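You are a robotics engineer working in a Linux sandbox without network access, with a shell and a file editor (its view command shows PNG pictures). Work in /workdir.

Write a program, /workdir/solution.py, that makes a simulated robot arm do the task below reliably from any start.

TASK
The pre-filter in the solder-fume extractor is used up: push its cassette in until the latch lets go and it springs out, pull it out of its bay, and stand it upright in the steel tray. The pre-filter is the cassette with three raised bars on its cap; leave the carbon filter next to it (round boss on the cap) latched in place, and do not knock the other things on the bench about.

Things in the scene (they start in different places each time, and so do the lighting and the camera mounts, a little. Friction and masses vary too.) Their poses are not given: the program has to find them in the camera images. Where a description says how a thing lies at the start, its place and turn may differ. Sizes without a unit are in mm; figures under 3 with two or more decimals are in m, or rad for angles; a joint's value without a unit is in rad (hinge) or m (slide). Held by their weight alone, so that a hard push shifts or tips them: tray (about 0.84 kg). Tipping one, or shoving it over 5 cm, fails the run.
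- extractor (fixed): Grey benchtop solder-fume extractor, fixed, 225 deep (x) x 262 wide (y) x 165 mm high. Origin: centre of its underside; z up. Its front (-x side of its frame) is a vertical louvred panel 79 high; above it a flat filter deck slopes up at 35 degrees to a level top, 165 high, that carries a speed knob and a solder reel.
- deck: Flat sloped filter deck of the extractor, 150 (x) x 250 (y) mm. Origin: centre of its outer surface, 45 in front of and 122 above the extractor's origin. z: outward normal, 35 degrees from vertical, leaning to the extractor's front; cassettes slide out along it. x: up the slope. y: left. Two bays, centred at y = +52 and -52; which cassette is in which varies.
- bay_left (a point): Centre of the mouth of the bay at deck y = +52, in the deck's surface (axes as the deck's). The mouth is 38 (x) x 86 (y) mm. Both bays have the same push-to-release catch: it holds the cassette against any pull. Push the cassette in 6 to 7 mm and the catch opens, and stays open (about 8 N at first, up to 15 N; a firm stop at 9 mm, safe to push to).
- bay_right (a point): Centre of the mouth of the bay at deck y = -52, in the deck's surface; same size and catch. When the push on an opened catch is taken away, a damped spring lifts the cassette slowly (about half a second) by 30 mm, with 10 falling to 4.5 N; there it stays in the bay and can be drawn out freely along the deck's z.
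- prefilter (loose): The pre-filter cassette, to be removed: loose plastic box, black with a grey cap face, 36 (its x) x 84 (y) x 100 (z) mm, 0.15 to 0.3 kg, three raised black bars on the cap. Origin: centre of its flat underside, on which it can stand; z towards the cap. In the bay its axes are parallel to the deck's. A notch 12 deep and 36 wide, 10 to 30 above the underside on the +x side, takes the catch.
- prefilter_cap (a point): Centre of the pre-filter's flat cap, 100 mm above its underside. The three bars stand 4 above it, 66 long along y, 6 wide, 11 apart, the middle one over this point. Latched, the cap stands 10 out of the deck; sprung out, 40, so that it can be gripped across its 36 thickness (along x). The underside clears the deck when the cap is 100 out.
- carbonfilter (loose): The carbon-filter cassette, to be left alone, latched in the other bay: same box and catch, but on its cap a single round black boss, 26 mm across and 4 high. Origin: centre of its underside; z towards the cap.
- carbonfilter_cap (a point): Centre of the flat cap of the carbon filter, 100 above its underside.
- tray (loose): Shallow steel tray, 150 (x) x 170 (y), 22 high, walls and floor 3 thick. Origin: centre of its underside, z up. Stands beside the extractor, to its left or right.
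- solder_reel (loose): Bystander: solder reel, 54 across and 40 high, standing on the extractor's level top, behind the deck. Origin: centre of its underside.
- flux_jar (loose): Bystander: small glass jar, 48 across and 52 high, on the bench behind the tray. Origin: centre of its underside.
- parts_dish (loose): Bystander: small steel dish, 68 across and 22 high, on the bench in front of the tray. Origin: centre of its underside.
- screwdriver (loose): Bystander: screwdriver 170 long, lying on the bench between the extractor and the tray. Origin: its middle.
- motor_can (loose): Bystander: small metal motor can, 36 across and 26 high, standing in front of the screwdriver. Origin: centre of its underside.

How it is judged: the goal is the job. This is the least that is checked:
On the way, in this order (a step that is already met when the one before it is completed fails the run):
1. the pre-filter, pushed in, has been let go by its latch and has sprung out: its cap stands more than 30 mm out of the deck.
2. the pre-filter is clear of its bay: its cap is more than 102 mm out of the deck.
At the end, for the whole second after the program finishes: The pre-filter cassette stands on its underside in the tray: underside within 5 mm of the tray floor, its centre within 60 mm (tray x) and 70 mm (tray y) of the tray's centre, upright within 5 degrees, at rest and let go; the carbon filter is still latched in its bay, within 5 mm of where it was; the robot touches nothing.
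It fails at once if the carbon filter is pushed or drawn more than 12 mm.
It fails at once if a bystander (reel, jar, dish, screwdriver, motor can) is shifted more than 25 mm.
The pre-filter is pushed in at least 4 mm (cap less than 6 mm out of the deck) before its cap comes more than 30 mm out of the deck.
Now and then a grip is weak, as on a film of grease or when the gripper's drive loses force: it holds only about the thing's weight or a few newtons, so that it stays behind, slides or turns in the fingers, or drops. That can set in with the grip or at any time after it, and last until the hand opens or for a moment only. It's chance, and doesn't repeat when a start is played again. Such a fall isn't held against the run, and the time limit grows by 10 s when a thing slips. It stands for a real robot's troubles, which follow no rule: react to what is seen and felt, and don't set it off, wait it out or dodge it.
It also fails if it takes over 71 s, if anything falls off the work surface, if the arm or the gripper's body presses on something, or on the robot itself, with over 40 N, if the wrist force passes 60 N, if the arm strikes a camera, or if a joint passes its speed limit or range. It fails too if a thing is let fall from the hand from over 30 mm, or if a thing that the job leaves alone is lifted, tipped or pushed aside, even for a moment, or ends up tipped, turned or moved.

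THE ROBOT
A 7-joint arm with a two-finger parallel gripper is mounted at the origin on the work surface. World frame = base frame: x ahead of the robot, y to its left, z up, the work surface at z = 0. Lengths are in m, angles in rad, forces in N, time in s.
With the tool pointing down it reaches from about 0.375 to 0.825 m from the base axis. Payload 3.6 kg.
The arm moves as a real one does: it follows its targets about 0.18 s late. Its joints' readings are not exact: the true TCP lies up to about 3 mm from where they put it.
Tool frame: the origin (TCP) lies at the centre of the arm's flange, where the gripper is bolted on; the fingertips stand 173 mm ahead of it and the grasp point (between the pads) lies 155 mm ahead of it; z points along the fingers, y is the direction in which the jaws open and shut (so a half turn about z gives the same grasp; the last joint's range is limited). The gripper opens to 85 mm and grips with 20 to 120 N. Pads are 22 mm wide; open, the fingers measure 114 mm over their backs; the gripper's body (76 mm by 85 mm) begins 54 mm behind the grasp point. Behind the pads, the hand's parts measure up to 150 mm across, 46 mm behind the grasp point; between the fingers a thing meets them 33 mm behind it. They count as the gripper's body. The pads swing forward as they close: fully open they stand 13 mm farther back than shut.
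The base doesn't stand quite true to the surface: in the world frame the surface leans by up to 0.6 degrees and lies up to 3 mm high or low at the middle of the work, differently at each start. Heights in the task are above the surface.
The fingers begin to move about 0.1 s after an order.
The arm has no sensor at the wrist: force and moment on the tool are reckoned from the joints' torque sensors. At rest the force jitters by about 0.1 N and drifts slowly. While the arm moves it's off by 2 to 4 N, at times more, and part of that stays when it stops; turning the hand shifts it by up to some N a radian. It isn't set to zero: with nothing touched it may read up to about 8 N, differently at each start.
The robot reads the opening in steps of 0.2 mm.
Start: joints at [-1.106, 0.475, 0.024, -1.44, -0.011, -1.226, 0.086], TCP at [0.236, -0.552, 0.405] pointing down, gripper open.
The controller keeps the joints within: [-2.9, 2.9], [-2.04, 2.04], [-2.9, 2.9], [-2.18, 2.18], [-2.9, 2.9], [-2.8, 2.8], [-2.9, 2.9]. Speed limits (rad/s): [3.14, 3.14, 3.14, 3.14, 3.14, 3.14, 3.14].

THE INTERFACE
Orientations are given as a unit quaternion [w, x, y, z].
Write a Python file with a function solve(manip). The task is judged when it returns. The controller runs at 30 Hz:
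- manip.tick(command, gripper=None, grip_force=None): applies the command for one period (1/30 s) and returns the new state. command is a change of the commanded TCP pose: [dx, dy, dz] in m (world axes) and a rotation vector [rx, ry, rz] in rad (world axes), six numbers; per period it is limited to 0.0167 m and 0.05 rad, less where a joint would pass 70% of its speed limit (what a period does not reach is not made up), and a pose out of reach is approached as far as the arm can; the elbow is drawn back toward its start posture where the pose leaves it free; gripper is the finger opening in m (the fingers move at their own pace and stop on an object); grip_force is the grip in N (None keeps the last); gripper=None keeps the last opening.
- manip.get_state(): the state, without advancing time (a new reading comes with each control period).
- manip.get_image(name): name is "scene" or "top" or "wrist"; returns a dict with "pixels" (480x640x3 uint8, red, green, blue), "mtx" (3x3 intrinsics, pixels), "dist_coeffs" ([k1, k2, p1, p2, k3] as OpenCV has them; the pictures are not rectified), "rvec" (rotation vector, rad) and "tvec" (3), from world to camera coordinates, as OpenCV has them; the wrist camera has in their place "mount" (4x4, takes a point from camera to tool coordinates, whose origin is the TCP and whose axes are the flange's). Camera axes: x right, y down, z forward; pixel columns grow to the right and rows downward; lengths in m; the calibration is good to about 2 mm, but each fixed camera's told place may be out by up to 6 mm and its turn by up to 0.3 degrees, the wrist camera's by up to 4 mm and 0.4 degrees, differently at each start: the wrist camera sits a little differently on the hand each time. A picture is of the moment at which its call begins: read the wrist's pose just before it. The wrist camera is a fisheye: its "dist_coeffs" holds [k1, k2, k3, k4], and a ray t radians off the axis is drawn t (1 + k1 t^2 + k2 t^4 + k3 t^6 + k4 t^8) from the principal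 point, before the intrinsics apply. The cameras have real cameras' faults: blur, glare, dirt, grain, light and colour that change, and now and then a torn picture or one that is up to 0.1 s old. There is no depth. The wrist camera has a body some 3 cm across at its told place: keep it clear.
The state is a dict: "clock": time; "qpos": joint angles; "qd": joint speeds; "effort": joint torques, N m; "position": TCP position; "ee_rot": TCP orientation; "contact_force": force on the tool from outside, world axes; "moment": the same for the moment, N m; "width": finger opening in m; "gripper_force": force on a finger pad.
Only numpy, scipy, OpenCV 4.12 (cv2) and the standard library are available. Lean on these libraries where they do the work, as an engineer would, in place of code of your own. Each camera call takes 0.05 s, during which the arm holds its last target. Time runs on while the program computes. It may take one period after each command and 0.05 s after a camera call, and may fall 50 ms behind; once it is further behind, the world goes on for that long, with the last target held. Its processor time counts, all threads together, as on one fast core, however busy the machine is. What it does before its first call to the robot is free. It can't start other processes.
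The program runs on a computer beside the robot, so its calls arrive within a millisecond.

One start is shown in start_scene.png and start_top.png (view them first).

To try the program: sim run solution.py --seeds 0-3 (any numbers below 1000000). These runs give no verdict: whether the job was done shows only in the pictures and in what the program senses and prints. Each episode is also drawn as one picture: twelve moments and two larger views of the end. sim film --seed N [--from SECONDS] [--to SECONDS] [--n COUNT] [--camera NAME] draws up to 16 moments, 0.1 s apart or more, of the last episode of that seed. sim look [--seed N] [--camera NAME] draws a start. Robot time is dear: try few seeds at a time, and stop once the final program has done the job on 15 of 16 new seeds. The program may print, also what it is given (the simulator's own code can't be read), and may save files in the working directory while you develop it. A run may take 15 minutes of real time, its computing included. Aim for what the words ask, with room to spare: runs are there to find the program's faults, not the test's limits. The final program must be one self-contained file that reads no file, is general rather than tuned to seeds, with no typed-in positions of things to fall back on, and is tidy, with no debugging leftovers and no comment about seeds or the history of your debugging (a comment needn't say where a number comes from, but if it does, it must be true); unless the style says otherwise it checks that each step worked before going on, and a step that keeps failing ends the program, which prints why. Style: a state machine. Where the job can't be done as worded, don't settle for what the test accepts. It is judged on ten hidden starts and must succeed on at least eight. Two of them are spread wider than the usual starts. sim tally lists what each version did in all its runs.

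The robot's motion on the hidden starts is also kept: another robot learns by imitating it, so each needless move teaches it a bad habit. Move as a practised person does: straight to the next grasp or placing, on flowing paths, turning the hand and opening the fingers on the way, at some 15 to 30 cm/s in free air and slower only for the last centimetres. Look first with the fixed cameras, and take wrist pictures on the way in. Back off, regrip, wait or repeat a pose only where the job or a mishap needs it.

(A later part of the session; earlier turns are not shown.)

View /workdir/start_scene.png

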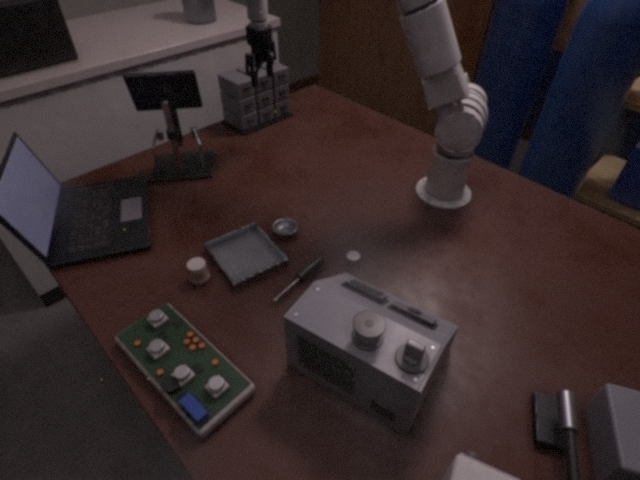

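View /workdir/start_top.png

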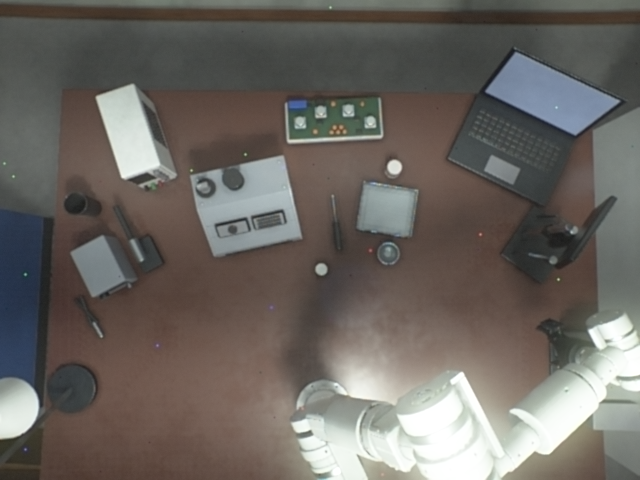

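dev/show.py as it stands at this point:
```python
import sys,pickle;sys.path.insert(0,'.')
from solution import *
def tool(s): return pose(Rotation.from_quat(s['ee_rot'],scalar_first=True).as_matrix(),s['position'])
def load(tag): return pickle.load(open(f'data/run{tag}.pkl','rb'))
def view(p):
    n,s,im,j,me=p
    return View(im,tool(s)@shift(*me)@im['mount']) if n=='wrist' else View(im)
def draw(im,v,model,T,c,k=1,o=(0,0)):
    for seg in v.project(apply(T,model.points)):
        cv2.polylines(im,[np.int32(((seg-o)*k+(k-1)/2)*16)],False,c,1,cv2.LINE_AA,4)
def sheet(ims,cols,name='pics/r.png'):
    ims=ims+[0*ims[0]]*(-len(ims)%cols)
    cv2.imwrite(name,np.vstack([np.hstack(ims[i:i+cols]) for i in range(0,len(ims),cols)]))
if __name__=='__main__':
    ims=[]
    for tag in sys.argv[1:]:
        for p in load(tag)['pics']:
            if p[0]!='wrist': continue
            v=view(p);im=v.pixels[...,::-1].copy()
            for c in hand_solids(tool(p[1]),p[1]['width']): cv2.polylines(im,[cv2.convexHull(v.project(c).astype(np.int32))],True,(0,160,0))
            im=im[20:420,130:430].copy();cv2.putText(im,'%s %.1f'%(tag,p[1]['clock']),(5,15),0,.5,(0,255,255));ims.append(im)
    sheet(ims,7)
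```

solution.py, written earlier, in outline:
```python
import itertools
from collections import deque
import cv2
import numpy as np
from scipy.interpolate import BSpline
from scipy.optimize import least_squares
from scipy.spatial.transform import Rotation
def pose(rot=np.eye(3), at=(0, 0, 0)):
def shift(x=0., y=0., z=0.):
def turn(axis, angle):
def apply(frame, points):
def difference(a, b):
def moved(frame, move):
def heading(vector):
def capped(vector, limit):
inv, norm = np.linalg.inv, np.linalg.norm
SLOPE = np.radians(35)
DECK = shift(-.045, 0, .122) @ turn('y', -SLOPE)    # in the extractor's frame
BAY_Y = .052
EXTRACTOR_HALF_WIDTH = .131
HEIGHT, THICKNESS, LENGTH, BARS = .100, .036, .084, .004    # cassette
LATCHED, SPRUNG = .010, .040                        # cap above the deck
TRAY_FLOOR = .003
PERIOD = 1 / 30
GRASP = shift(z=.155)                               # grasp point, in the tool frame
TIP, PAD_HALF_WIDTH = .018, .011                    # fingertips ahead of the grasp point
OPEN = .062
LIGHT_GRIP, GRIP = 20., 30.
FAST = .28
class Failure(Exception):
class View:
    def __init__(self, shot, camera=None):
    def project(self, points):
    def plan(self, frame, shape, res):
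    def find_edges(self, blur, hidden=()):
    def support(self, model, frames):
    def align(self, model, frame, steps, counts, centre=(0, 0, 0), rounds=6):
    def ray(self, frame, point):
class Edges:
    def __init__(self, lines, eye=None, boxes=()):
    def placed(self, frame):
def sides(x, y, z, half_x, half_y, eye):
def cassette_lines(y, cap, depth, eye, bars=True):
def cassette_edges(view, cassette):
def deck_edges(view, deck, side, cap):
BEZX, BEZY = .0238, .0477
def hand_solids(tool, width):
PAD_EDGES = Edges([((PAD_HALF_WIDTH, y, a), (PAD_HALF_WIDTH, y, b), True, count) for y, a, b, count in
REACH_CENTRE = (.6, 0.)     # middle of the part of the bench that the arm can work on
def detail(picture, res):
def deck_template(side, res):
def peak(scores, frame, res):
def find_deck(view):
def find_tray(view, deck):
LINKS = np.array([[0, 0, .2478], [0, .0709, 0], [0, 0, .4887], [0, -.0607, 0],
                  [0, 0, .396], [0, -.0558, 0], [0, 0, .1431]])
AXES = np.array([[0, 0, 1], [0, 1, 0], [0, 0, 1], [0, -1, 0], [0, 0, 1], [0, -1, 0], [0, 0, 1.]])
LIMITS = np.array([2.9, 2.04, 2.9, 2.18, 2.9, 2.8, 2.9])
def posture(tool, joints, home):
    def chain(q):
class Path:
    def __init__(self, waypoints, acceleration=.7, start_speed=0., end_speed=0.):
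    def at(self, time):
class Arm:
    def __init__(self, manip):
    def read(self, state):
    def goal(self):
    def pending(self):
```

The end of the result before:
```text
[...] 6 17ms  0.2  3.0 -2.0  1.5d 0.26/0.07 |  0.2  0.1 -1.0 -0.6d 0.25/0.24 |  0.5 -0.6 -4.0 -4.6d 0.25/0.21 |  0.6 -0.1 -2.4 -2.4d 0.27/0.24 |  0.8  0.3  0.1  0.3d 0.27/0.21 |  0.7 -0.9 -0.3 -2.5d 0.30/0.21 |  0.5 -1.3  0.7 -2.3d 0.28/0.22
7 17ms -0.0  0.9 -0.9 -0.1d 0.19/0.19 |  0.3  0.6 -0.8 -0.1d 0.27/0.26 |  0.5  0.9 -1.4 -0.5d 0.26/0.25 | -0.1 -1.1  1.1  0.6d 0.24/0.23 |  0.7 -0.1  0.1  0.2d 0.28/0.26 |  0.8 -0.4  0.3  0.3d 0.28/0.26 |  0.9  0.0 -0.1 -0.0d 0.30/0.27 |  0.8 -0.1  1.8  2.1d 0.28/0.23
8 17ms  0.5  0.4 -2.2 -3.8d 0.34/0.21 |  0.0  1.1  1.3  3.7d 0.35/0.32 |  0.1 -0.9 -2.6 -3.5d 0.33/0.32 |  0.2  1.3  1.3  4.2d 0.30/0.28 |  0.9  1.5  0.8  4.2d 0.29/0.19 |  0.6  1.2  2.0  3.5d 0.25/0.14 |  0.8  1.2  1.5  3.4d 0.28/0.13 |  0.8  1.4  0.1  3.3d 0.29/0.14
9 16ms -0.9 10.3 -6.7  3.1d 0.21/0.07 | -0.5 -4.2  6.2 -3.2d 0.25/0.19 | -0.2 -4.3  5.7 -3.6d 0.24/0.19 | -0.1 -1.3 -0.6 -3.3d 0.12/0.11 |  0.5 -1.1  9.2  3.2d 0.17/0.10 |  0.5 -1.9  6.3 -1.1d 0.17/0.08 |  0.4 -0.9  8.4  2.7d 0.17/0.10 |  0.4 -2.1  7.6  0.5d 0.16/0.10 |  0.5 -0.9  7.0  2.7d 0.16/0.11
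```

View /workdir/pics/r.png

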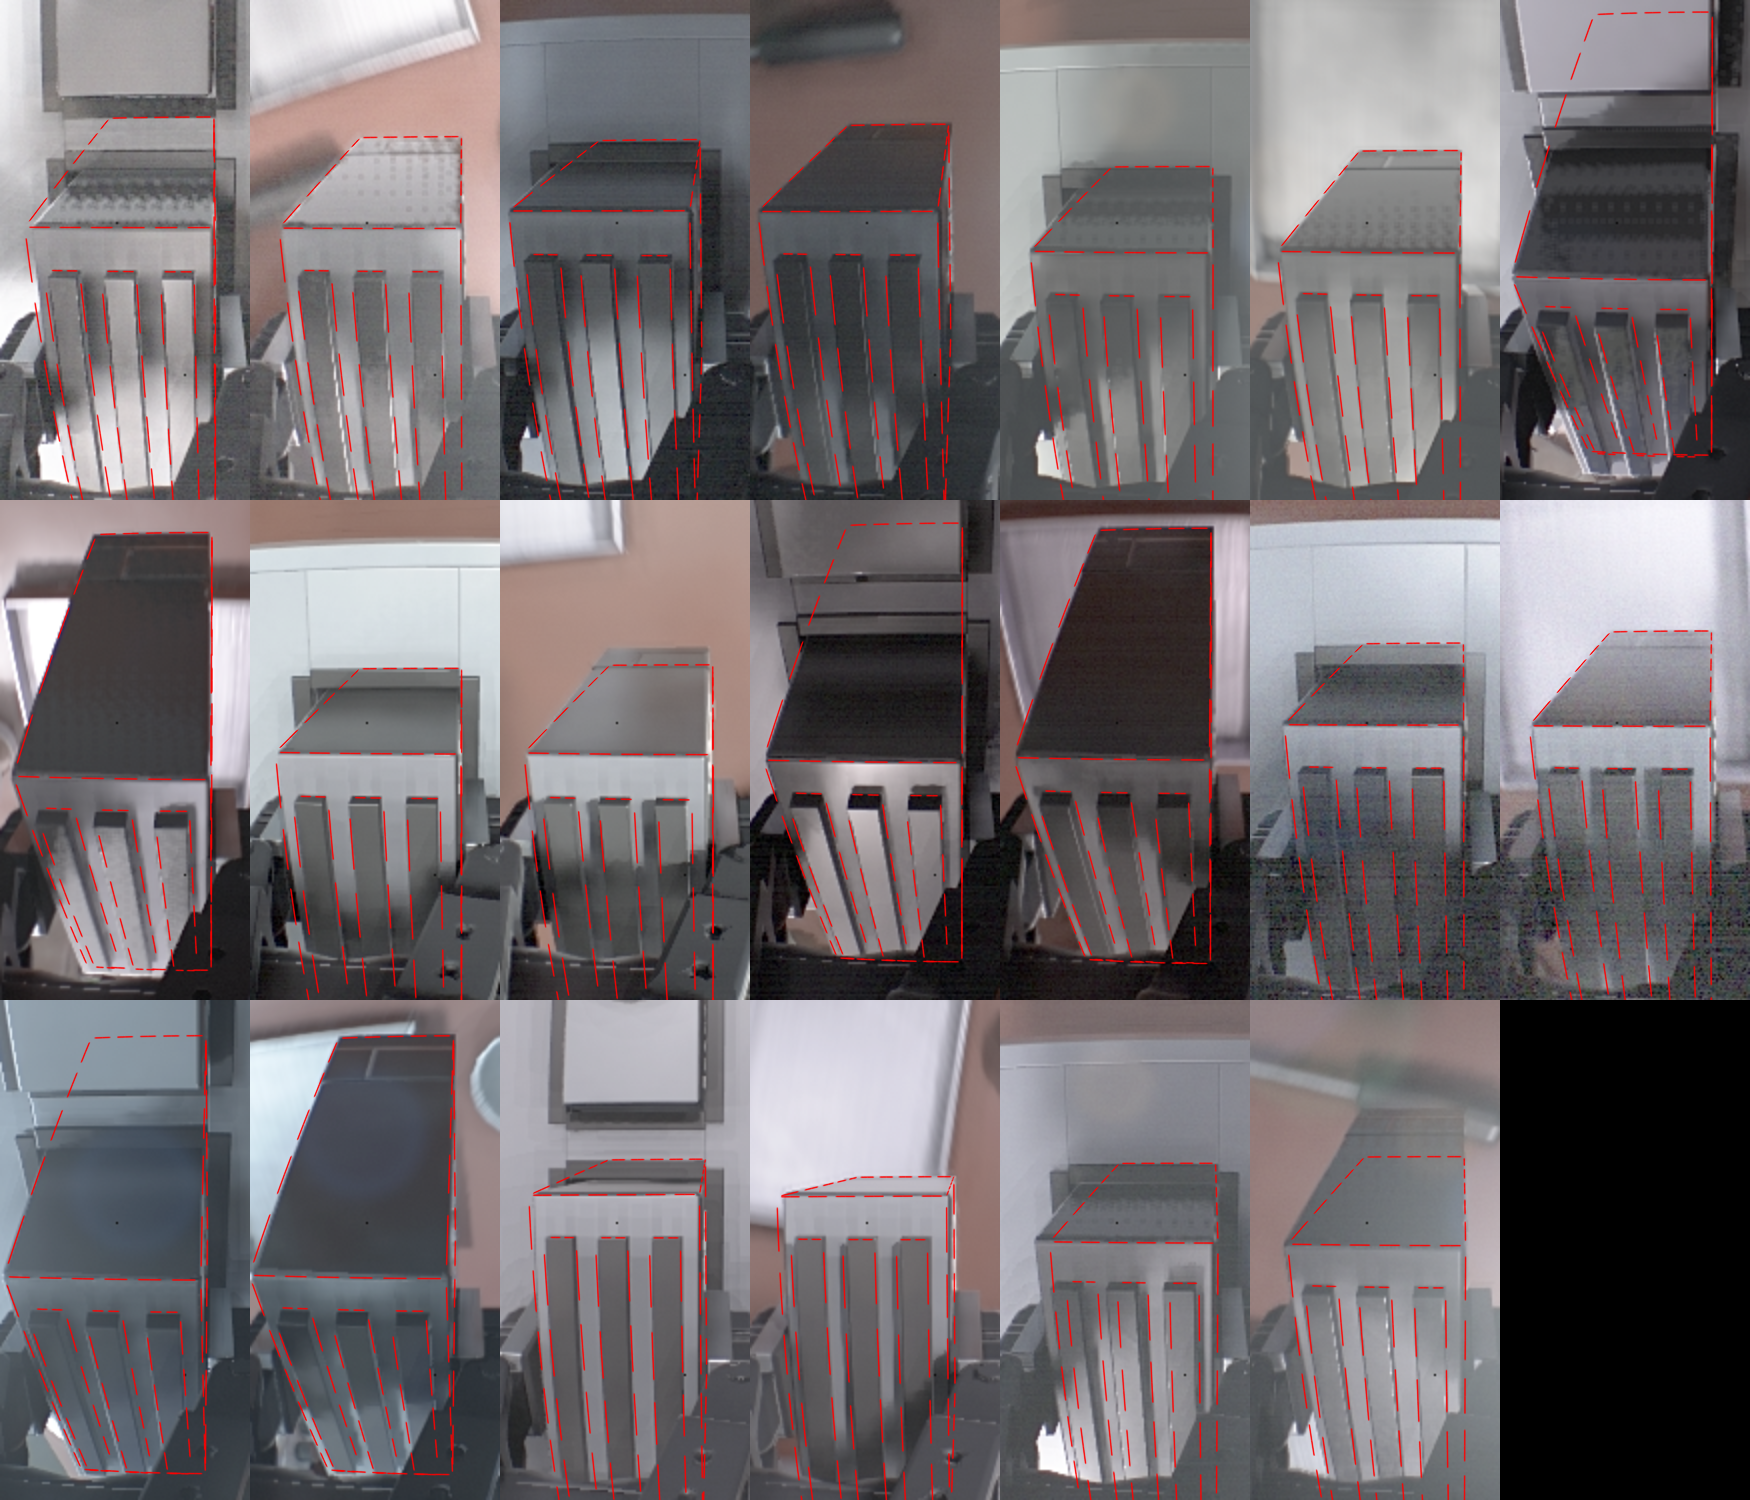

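```bash
cd /workdir; python3 dev/show.py 9; python3 - <<'E'
import sys;sys.path.insert(0,'dev')
from show import *
np.set_printoptions(precision=1,suppress=True,linewidth=200,floatmode='fixed')
d=load('9');j=d['pics'][7][3];bay=j['deck']@shift(y=j['side']*.052)
for s,c,g,f in d['log']:
    if 5.5<s['clock']<8.2: print('%.2f'%s['clock'],(inv(bay)@tool(s)@GRASP@j['held'])[:3,3]*1e3,bay[:3,:3].T@s['contact_force'],'%.2f %.1f'%(s['width']*1e3,s['gripper_force']),(bay[:3,:3].T@s['moment'])*10)
E
```

View /workdir/pics/r.png

```text
5.53 [ -1.3   1.6 -53.6] [-2.9 -1.8  0.2] 61.94 0.0 [1.0 2.2 0.9]
5.56 [ -1.1   1.6 -55.7] [-1.7 -0.6  1.3] 61.94 0.0 [1.6 1.9 0.9]
5.59 [ -0.8   1.5 -57.2] [-1.4  1.1  1.7] 61.94 0.0 [1.2 2.0 1.7]
5.62 [ -0.5   1.4 -58.3] [-1.8  0.5  2.8] 58.56 0.0 [2.1 0.9 1.7]
5.66 [ -0.2   1.2 -59.0] [-0.8 -0.8  1.1] 53.76 0.0 [1.2 2.7 0.0]
5.69 [ -0.0   0.9 -59.5] [-1.2 -0.7 -0.3] 48.77 0.0 [0.3 3.3 0.3]
5.72 [  0.1   0.6 -59.7] [-0.8 -1.3 -0.7] 43.79 0.0 [ 0.0  3.7 -0.2]
5.76 [  0.2   0.3 -59.9] [ 0.1 -0.8 -0.8] 38.80 0.0 [-0.2  4.1 -0.6]
5.79 [  0.0   0.1 -59.9] [-1.4 -0.8  3.1] 35.60 28.7 [ 1.9  6.3 -0.3]
5.83 [  0.0   0.0 -60.0] [-3.4 -1.8  1.9] 35.60 28.7 [0.6 7.3 0.2]
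5.86 [  0.0  -0.0 -60.0] [-3.4 -0.7  2.4] 35.60 28.7 [2.0 5.2 0.9]
5.89 [ -0.0  -0.0 -60.0] [-3.7 -1.4  2.1] 35.60 29.9 [1.7 6.0 0.6]
5.92 [ -0.0  -0.0 -60.1] [-3.7 -1.0  1.8] 35.60 29.9 [1.6 6.1 1.0]
5.96 [  0.0  -0.0 -60.1] [-4.1 -0.8  2.0] 35.60 29.8 [1.7 6.5 1.2]
6.04 [ -0.0  -0.0 -60.1] [-3.8 -1.1  2.2] 35.60 30.3 [0.3 7.4 0.8]
6.08 [ -0.1   0.1 -60.0] [-3.3 -2.4  2.1] 35.60 30.3 [-0.8  5.6  0.6]
6.11 [ -0.2   0.5 -59.6] [-3.1 -1.8  0.7] 35.60 30.2 [-0.6  6.6  0.4]
6.14 [ -0.1   1.2 -58.5] [-4.1 -0.1 -2.9] 35.60 30.4 [0.9 6.6 1.2]
6.17 [  0.5   1.5 -56.6] [-4.1 -1.0 -3.3] 35.60 30.4 [0.2 6.4 1.3]
6.21 [  1.2   1.4 -54.2] [-2.0 -0.7 -4.4] 35.60 30.4 [-1.1  8.2  0.1]
6.24 [  1.6   1.1 -51.6] [-6.0 -2.7 -3.4] 35.60 30.3 [ 0.3 11.2 -0.1]
6.28 [  1.8   0.7 -48.8] [-6.8 -2.5 -3.7] 35.60 30.3 [ 1.1 13.8 -0.9]
6.31 [  1.7  -0.1 -45.9] [-6.7 -3.5 -2.1] 35.60 30.4 [ 2.2 11.0 -0.8]
6.34 [  1.8  -0.2 -43.2] [-7.1 -0.9 -3.1] 35.60 30.3 [ 0.3 12.0  1.0]
6.38 [  1.8  -0.2 -40.5] [-5.4 -0.5 -3.0] 35.60 30.3 [ 0.6 11.3  0.4]
6.41 [  1.8  -0.2 -37.8] [-4.3 -0.3 -2.0] 35.60 30.3 [ 1.3 10.2  0.0]
6.44 [  1.8  -0.2 -35.1] [-4.6 -0.7 -3.7] 35.60 30.3 [ 0.1 10.8  0.2]
6.47 [  1.7  -0.2 -32.5] [-3.6 -1.1 -3.1] 35.60 30.3 [ 1.1 10.3 -0.5]
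6.56 [  1.7  -0.3 -26.0] [-4.7  0.7 -3.4] 35.60 30.3 [0.4 9.0 1.5]
6.59 [  1.7  -0.4 -23.8] [-4.7  1.1 -1.4] 35.60 30.3 [1.4 6.5 2.2]
6.62 [  1.7  -0.3 -21.9] [-2.7  0.1 -2.1] 35.60 30.3 [0.3 6.4 0.8]
6.66 [  1.6  -0.1 -19.4] [-2.2 -1.4 -3.3] 35.60 30.3 [-0.1  7.9 -0.6]
6.69 [  1.6   0.0 -16.6] [-3.8 -1.4 -4.6] 35.60 30.3 [-0.9  7.6  0.8]
6.72 [  1.5  -0.1 -13.6] [-4.2 -1.2 -2.4] 35.60 30.3 [0.4 6.2 1.1]
6.76 [  1.4  -0.2 -10.5] [-3.5 -0.5 -3.9] 35.60 30.3 [-1.1  7.3  1.3]
6.79 [ 1.3 -0.3 -7.5] [-3.2 -0.1 -1.5] 35.60 30.3 [1.4 6.1 0.9]
6.83 [ 1.1 -0.3 -4.5] [-3.5 -0.7 -2.2] 35.60 30.3 [0.9 6.4 0.8]
6.86 [ 0.8 -0.3 -1.5] [-3.4 -2.1 -2.1] 35.60 30.3 [1.1 5.5 0.4]
6.89 [-0.3 -0.2  1.5] [-1.6 -1.7 -3.0] 35.60 30.3 [-0.3  5.6 -0.1]
6.92 [-2.2  0.2  4.5] [-4.7 -1.5 -1.4] 35.60 30.3 [ 1.3  8.1 -0.0]
6.96 [-3.0  0.5  7.4] [-4.3 -1.3 -1.5] 35.60 30.3 [1.2 7.4 0.2]
6.99 [-2.6  0.7 10.4] [-5.9 -0.7 -1.0] 35.60 30.3 [0.9 5.7 2.1]
7.08 [ 0.3  0.9 17.6] [-3.0 -2.1 -2.5] 35.60 30.3 [-0.3  6.5 -0.0]
7.11 [ 1.8  1.2 19.8] [-2.8 -2.5 -2.5] 35.60 30.3 [-0.1  5.5 -0.0]
7.14 [ 2.4  1.7 21.8] [-3.7 -1.1 -2.1] 35.60 30.3 [0.2 4.2 1.6]
7.17 [ 2.1  2.7 24.2] [-3.2 -3.8 -2.3] 35.60 30.3 [-1.6  7.4 -1.0]
7.21 [ 2.5  5.4 26.4] [-5.5 -3.0 -1.6] 35.60 30.1 [-1.6  6.0  1.7]
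7.24 [ 3.6  9.8 28.2] [-3.1  0.2 -3.4] 35.60 30.1 [-2.2  6.1  2.1]
7.28 [ 4.6 15.0 29.9] [-3.2 -0.3 -2.9] 35.60 30.1 [-1.7  5.3  2.0]
7.31 [ 5.5 20.7 31.3] [-2.7 -2.8 -0.2] 35.60 30.2 [ 0.9  3.7 -0.4]
7.34 [ 6.3 26.9 32.5] [-2.0 -3.0 -0.9] 35.60 30.2 [ 0.5  4.3 -1.1]
7.38 [ 7.1 33.7 33.5] [-3.8 -2.6 -2.7] 35.60 30.2 [-0.7  5.0  0.5]
7.41 [ 8.0 41.0 34.1] [-3.5  0.4 -2.2] 35.60 30.2 [-1.1  4.8  2.7]
7.44 [ 9.2 48.9 34.6] [-2.5  0.4 -2.9] 35.60 30.2 [1.4 3.7 0.3]
7.47 [ 9.7 56.1 35.4] [-5.3 -2.1 -2.1] 35.60 30.3 [0.7 3.8 1.1]
7.51 [10.4 63.3 36.2] [-2.2 -1.0 -1.5] 35.60 30.3 [ 0.5  3.3 -0.0]
7.59 [12.3 81.4 37.8] [-3.6 -1.8 -2.3] 35.60 30.3 [-0.6  4.5  0.3]
7.62 [13.3 87.7 38.2] [-2.3  2.1 -3.1] 35.60 30.3 [2.2 1.4 0.9]
7.66 [12.9 92.0 39.2] [-3.7 -1.4 -2.4] 35.60 30.3 [-0.4  3.0  1.1]
7.69 [11.7 96.5 40.4] [-1.3 -0.8 -2.2] 35.60 30.3 [0.0 2.3 0.1]
7.72 [  9.6 101.1  42.0] [-2.4 -1.7 -2.6] 35.60 30.3 [-0.2  1.1  1.0]
7.76 [  7.2 106.7  43.7] [-4.6 -3.1 -2.1] 35.60 30.1 [-3.0  6.7  0.6]
7.79 [  7.1 115.4  44.0] [-5.0 -4.3 -1.7] 35.60 30.1 [-2.7  4.0  2.1]
7.83 [  7.2 125.1  43.8] [-4.1 -3.5 -3.6] 35.60 30.2 [-1.6  4.3 -0.4]
7.86 [  7.5 134.7  43.4] [-3.2 -1.3 -2.2] 35.60 30.2 [-0.6  2.5  0.9]
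7.89 [  7.7 144.6  42.8] [-3.7 -1.0 -4.2] 35.60 30.2 [-1.6  2.7  1.6]
7.92 [  7.6 154.5  42.4] [-2.4 -1.5 -2.5] 35.60 30.2 [ 0.3  2.2 -0.9]
7.96 [  7.7 164.2  42.0] [-2.9 -0.4 -2.4] 35.60 30.2 [-0.2  1.9  1.1]
7.99 [  7.8 173.9  41.7] [-4.7 -0.9 -2.0] 35.60 30.2 [0.6 2.5 0.5]
8.03 [  8.7 183.3  41.1] [-3.7 -0.4 -2.5] 35.60 30.2 [ 1.6  1.9 -1.1]
8.11 [ 11.4 203.3  38.8] [-4.9  1.0 -2.0] 35.60 30.2 [1.6 0.6 1.9]
8.14 [ 12.4 210.0  37.8] [-3.1  1.2 -0.9] 35.60 30.2 [ 2.4 -0.4  0.3]
8.18 [ 13.1 215.6  37.0] [-4.0 -0.8 -0.9] 35.60 30.2 [0.4 1.1 1.2]
```

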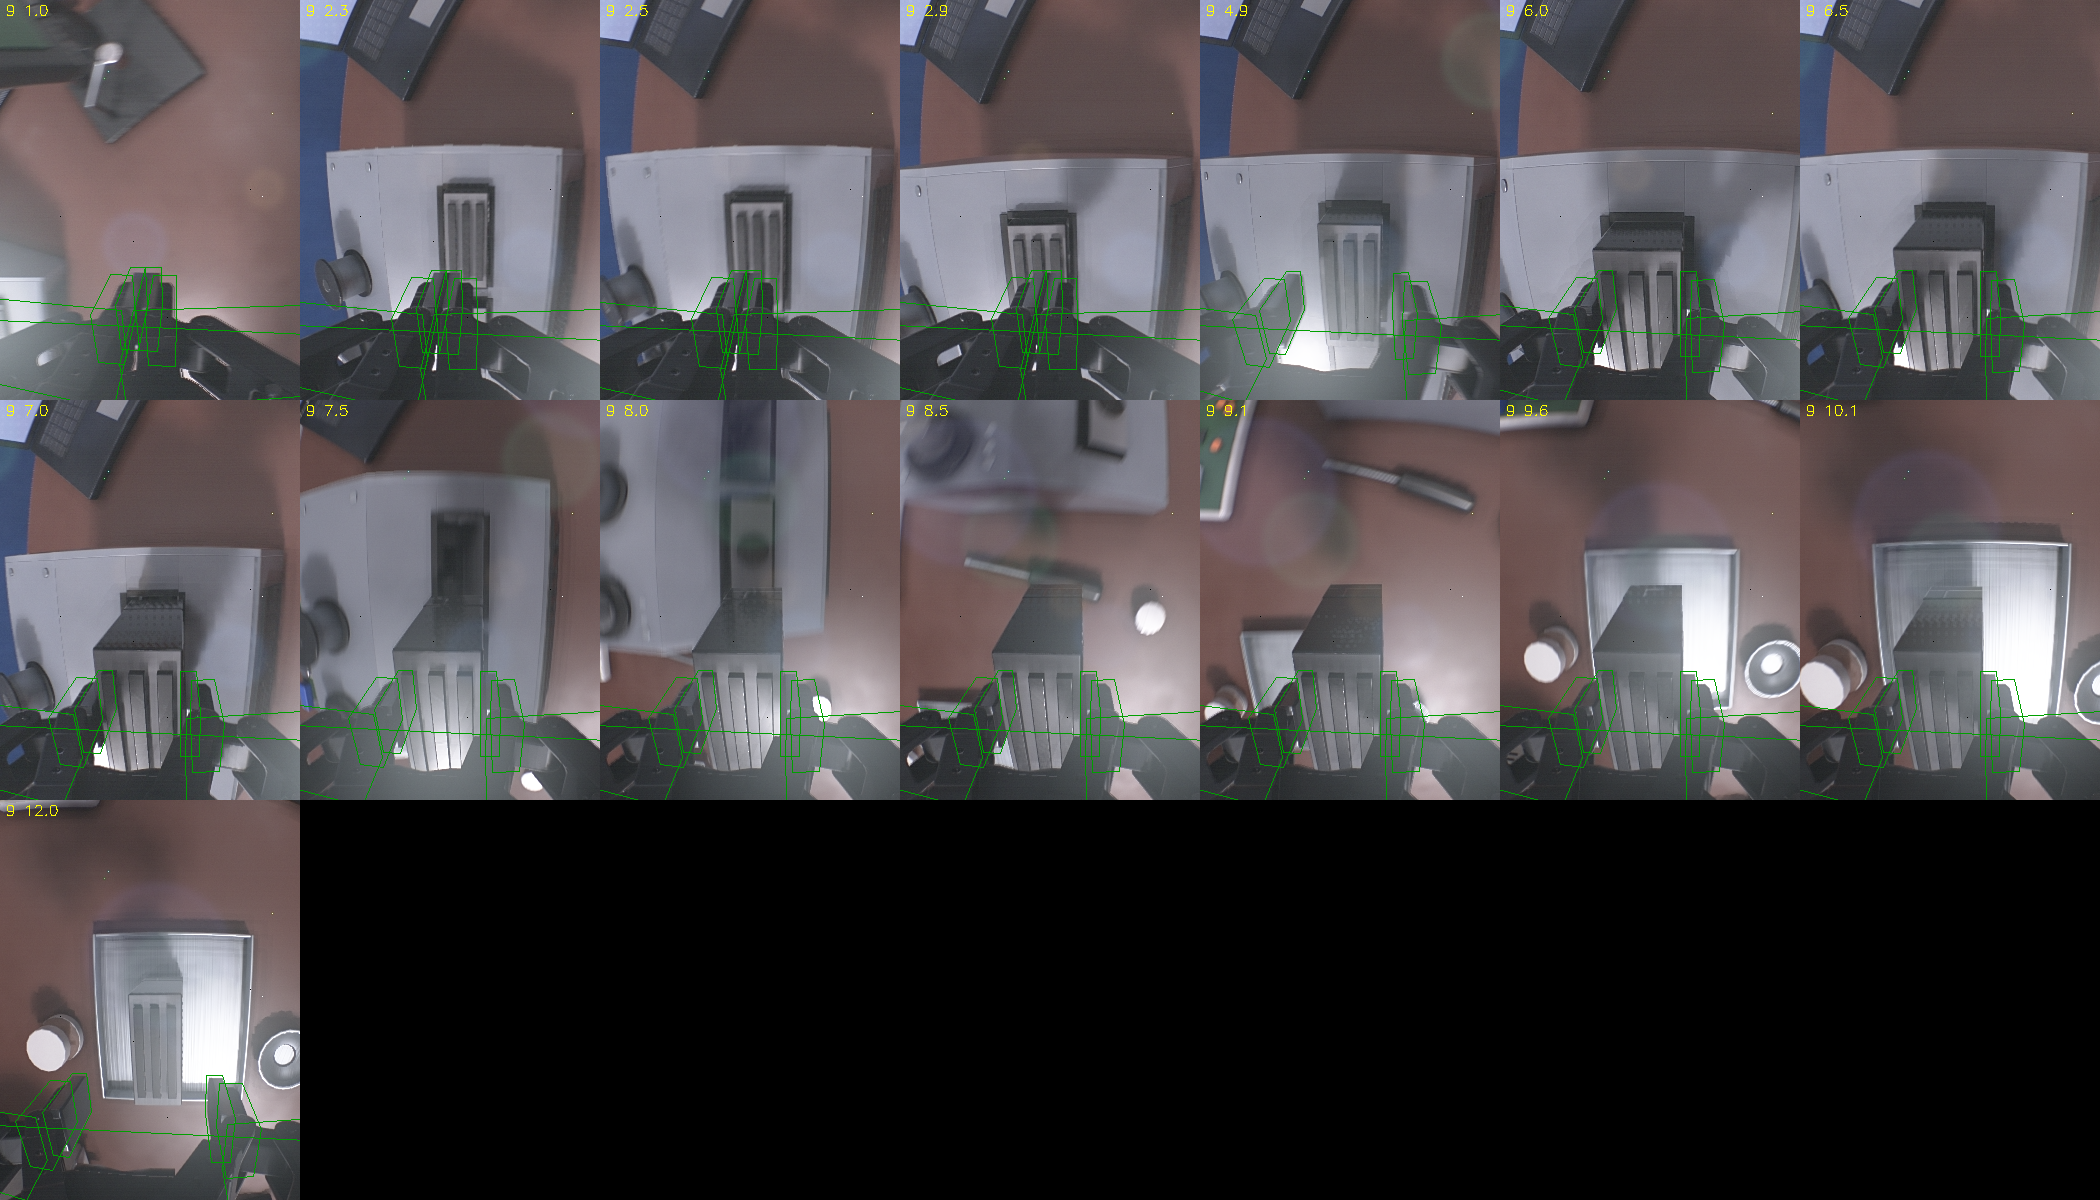

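```bash
cd /workdir; cat > dev/t11.py <<'E'
from show import *
import solution as S,time
np.set_printoptions(precision=1,suppress=True,linewidth=200,floatmode='fixed')
def make(o):
  def cassette_lines(y, cap, depth, eye, bars=True):
    lines, up = [], np.array([0, 0, 1.])
    boxes = [((-THICKNESS / 2, y - LENGTH / 2, cap - depth), (THICKNESS / 2, y + LENGTH / 2, cap))]
    for start, end, facing in sides(0, y, cap, THICKNESS / 2, LENGTH / 2, eye):
        short=norm(end-start)<.05
        lines.append((end, start, facing and o['capsign'] and short, 6))
        if depth > 2 * LATCHED:
            lines.append((start, start - depth * up, False, round(depth / o['vp'])))
        if depth >= HEIGHT and facing:
            lines.append((start - depth * up, end - depth * up, False, o['nb']))
            if o['seam'] and short: lines.append((start - .07 * up, end - .07 * up, False, o['seam']))
    for x in (-.011, 0, .011):
        boxes.append(((x - .003, y - .033, cap), (x + .003, y + .033, cap + BARS)))
        for start, end, facing in sides(x, y, cap, .003, .033, eye):
            long=norm(end - start) > .01
            if long and o['bars']=='top': lines.append((start + BARS*up, end + BARS*up, False, o['nl']))
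            elif long and o['bars']=='both':
                lines.append((start + BARS*up, end + BARS*up, False, o['nl']))
                if facing: lines.append((start , end , True, o['nl']))
            else:
                rise = 0 if facing else BARS * up
                lines.append((start + rise, end + rise, not(long and o['bars']=='uns'), o['nl'] if long else 2))
    return lines, boxes
  return cassette_lines
data={t:load(t)['pics'] for t in '012345678'}
def trial(o,verbose=False):
    cl=make(o);E=[];Z=[];Z0=[]
    for tag,P in data.items():
        held=P[6][3]['held'];h0=held
        for k,p in enumerate(P[6:-1]):
            v=view(p).find_edges(o['blur'],hand_solids(tool(p[1]),p[1]['width']));hand=tool(p[1])@GRASP
            C=hand@held;eye=apply(inv(C),v.camera[:3,3]);c=np.array([0,-.035,.1]);r=v.ray(C,c)*(0,1,1)
            l,b=cl(0,HEIGHT,HEIGHT if k>1 else .04,eye);M=Edges(l,eye,b)
            st=[(*.002*r,0,0,0),(0,.001*r[2],-.001*r[1],0,0,0),(.0005,0,0,0,0,0),(0,0,0,.035,0,0)]
            if k==0: C2,sc=v.align(M,C,st[:3],(4,12,2),c);held=inv(hand)@C2;Z0.append((inv(C)@C2)[2,3]*1e3);continue
            if k==1: C2,sc=v.align(M,C,[(0,0,.001,0,0,0),(0,.0003,0,0,0,0),(.0003,0,0,0,0,0)],(20,1,1),c);Z.append((inv(C)@C2)[2,3]*1e3);continue
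            if k<len(P)-10: continue
            C2,sc=v.align(M,C,st,(4,4,0,5),c)
            d=difference(inv(C)@C2,np.eye(4));E.append((d[2]*1e3,np.degrees(d[3]),sc/v.support(M,C[None])[0]))
    E=np.array(E)
    print(o,'\n  z0',np.array(Z0),'bay',np.array(Z),'z rms %.1f max %.1f th rms %.1f max %.1f ratio %.2f'%(np.sqrt((E[:,0]**2).mean()),np.abs(E[:,0]).max(),np.sqrt((E[:,1]**2).mean()),np.abs(E[:,1]).max(),E[:,2].max()))
    if verbose: print(E.T)
base=dict(capsign=True,vp=.02,nb=5,seam=0,bars='sil',nl=4,blur=1.1)
trial(base,True)
for ch in (dict(bars='top'),dict(bars='both'),dict(bars='uns'),dict(seam=3),dict(blur=.8),dict(vp=.012,nb=8),dict(bars='top',seam=3,vp=.012,nb=8),dict(bars='both',seam=3,vp=.012,nb=8,blur=.8),dict(nl=2,seam=3,vp=.012,nb=8)):
    trial({**base,**ch})
E
python3 dev/t11.py
```

```text
{'capsign': True, 'vp': 0.02, 'nb': 5, 'seam': 0, 'bars': 'sil', 'nl': 4, 'blur': 1.1} 
  z0 [-9.0  2.4  0.6  1.1 -1.3 -3.5 -2.8  1.3 -1.1] bay [-9.5 -0.4  0.5 -1.2  1.0  0.0 -0.4  0.0 -0.4] z rms 5.2 max 14.2 th rms 3.7 max 9.8 ratio 4.58
[[14.1 14.2 13.8 -1.7 -3.5 -1.9  1.0  0.3  0.1 -1.9 -2.6 -2.6  4.2 -0.7  1.3  0.3  0.4  0.9  6.9  1.3  3.4 -0.8 -1.3 -1.4  0.7  2.0  0.8]
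 [ 9.5  8.5  8.5 -0.3 -0.4 -0.3 -0.2  0.2  0.1 -0.4  0.4 -0.4 -0.4 -1.0 -0.8 -0.7 -0.5 -0.3  9.8 -0.7 -0.6  0.3 -0.0 -0.2  2.7  4.2  4.0]
 [ 3.5  4.6  4.0  1.0  1.1  1.1  1.4  1.2  1.2  1.1  1.2  1.2  1.2  1.2  1.2  1.1  1.1  1.2  1.3  1.3  1.2  1.2  1.1  1.2  1.3  1.4  1.6]]
{'capsign': True, 'vp': 0.02, 'nb': 5, 'seam': 0, 'bars': 'top', 'nl': 4, 'blur': 1.1} 
  z0 [-9.2 -5.1 -4.2  1.2 -3.9 -4.3 -2.5  1.6 -4.2] bay [ 0.2 -0.1 -0.3 -0.3  2.1  0.0  0.1  0.0 -0.0] z rms 1.8 max 5.9 th rms 1.5 max 4.0 ratio 1.22
{'capsign': True, 'vp': 0.02, 'nb': 5, 'seam': 0, 'bars': 'both', 'nl': 4, 'blur': 1.1} 
  z0 [-0.1 -5.4 -4.2  0.7 -1.2 -4.6 -2.8  1.6 -3.6] bay [-0.6  1.4  1.0 -0.7  0.4  0.0 -0.4 -0.0  3.7] z rms 2.0 max 4.4 th rms 2.5 max 9.9 ratio 1.28
{'capsign': True, 'vp': 0.02, 'nb': 5, 'seam': 0, 'bars': 'uns', 'nl': 4, 'blur': 1.1} 
  z0 [-2.3 -5.2 -3.6  1.1 -2.0 -3.8 -1.1  1.3 -1.1] bay [-1.0  0.4 -0.0 -1.0  1.7  0.0 -0.3  0.0 -0.4] z rms 2.8 max 5.5 th rms 2.4 max 9.7 ratio 1.33
{'capsign': True, 'vp': 0.02, 'nb': 5, 'seam': 3, 'bars': 'sil', 'nl': 4, 'blur': 1.1} 
  z0 [-9.0  2.4  0.6  1.1 -1.3 -3.5 -2.8  1.3 -1.1] bay [-9.5 -0.4  0.5 -1.2  1.0  0.0 -0.4  0.0 -0.4] z rms 5.0 max 14.6 th rms 3.3 max 9.5 ratio 4.88
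{'capsign': True, 'vp': 0.02, 'nb': 5, 'seam': 0, 'bars': 'sil', 'nl': 4, 'blur': 0.8} 
  z0 [-3.7  2.3  0.7  0.9  0.7  0.6 -2.9 -1.0 -1.4] bay [-0.9 -0.1  0.1 -0.3 -0.6 -0.0 -0.3 -0.0 -0.3] z rms 2.2 max 6.9 th rms 2.4 max 9.7 ratio 1.68
{'capsign': True, 'vp': 0.012, 'nb': 8, 'seam': 0, 'bars': 'sil', 'nl': 4, 'blur': 1.1} 
  z0 [-3.6  2.7  0.6  0.9 -1.9  1.3 -2.9  1.5 -1.4] bay [ 0.2 -0.7  0.3 -1.1  1.6 -0.1 -0.3  0.0 -0.4] z rms 2.6 max 6.0 th rms 1.4 max 4.0 ratio 1.68
{'capsign': True, 'vp': 0.012, 'nb': 8, 'seam': 3, 'bars': 'top', 'nl': 4, 'blur': 1.1} 
  z0 [-1.4 -5.3 -4.4  1.1 -2.4 -4.3 -2.3  1.5 -4.4] bay [ 0.0  1.3  0.2 -1.1  1.6  0.0  0.3 -0.0 -0.4] z rms 1.4 max 3.0 th rms 1.4 max 4.0 ratio 1.34
{'capsign': True, 'vp': 0.012, 'nb': 8, 'seam': 3, 'bars': 'both', 'nl': 4, 'blur': 0.8} 
  z0 [ 0.0  2.2 -4.1  0.7  2.6  0.9 -2.9 -0.9  0.4] bay [-1.0  0.1  1.4 -0.7 -1.5  0.0 -0.1 -0.1 -0.1] z rms 1.9 max 3.8 th rms 1.5 max 4.0 ratio 1.46
{'capsign': True, 'vp': 0.012, 'nb': 8, 'seam': 3, 'bars': 'sil', 'nl': 2, 'blur': 1.1} 
  z0 [-3.0 -4.5 -4.0  0.9 -2.1 -3.0 -2.6 -1.8 -7.0] bay [-0.4  0.8 -0.7 -0.4  0.8 -0.0 -0.1  0.0 -0.4] z rms 1.9 max 4.5 th rms 1.6 max 4.0 ratio 1.47
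```

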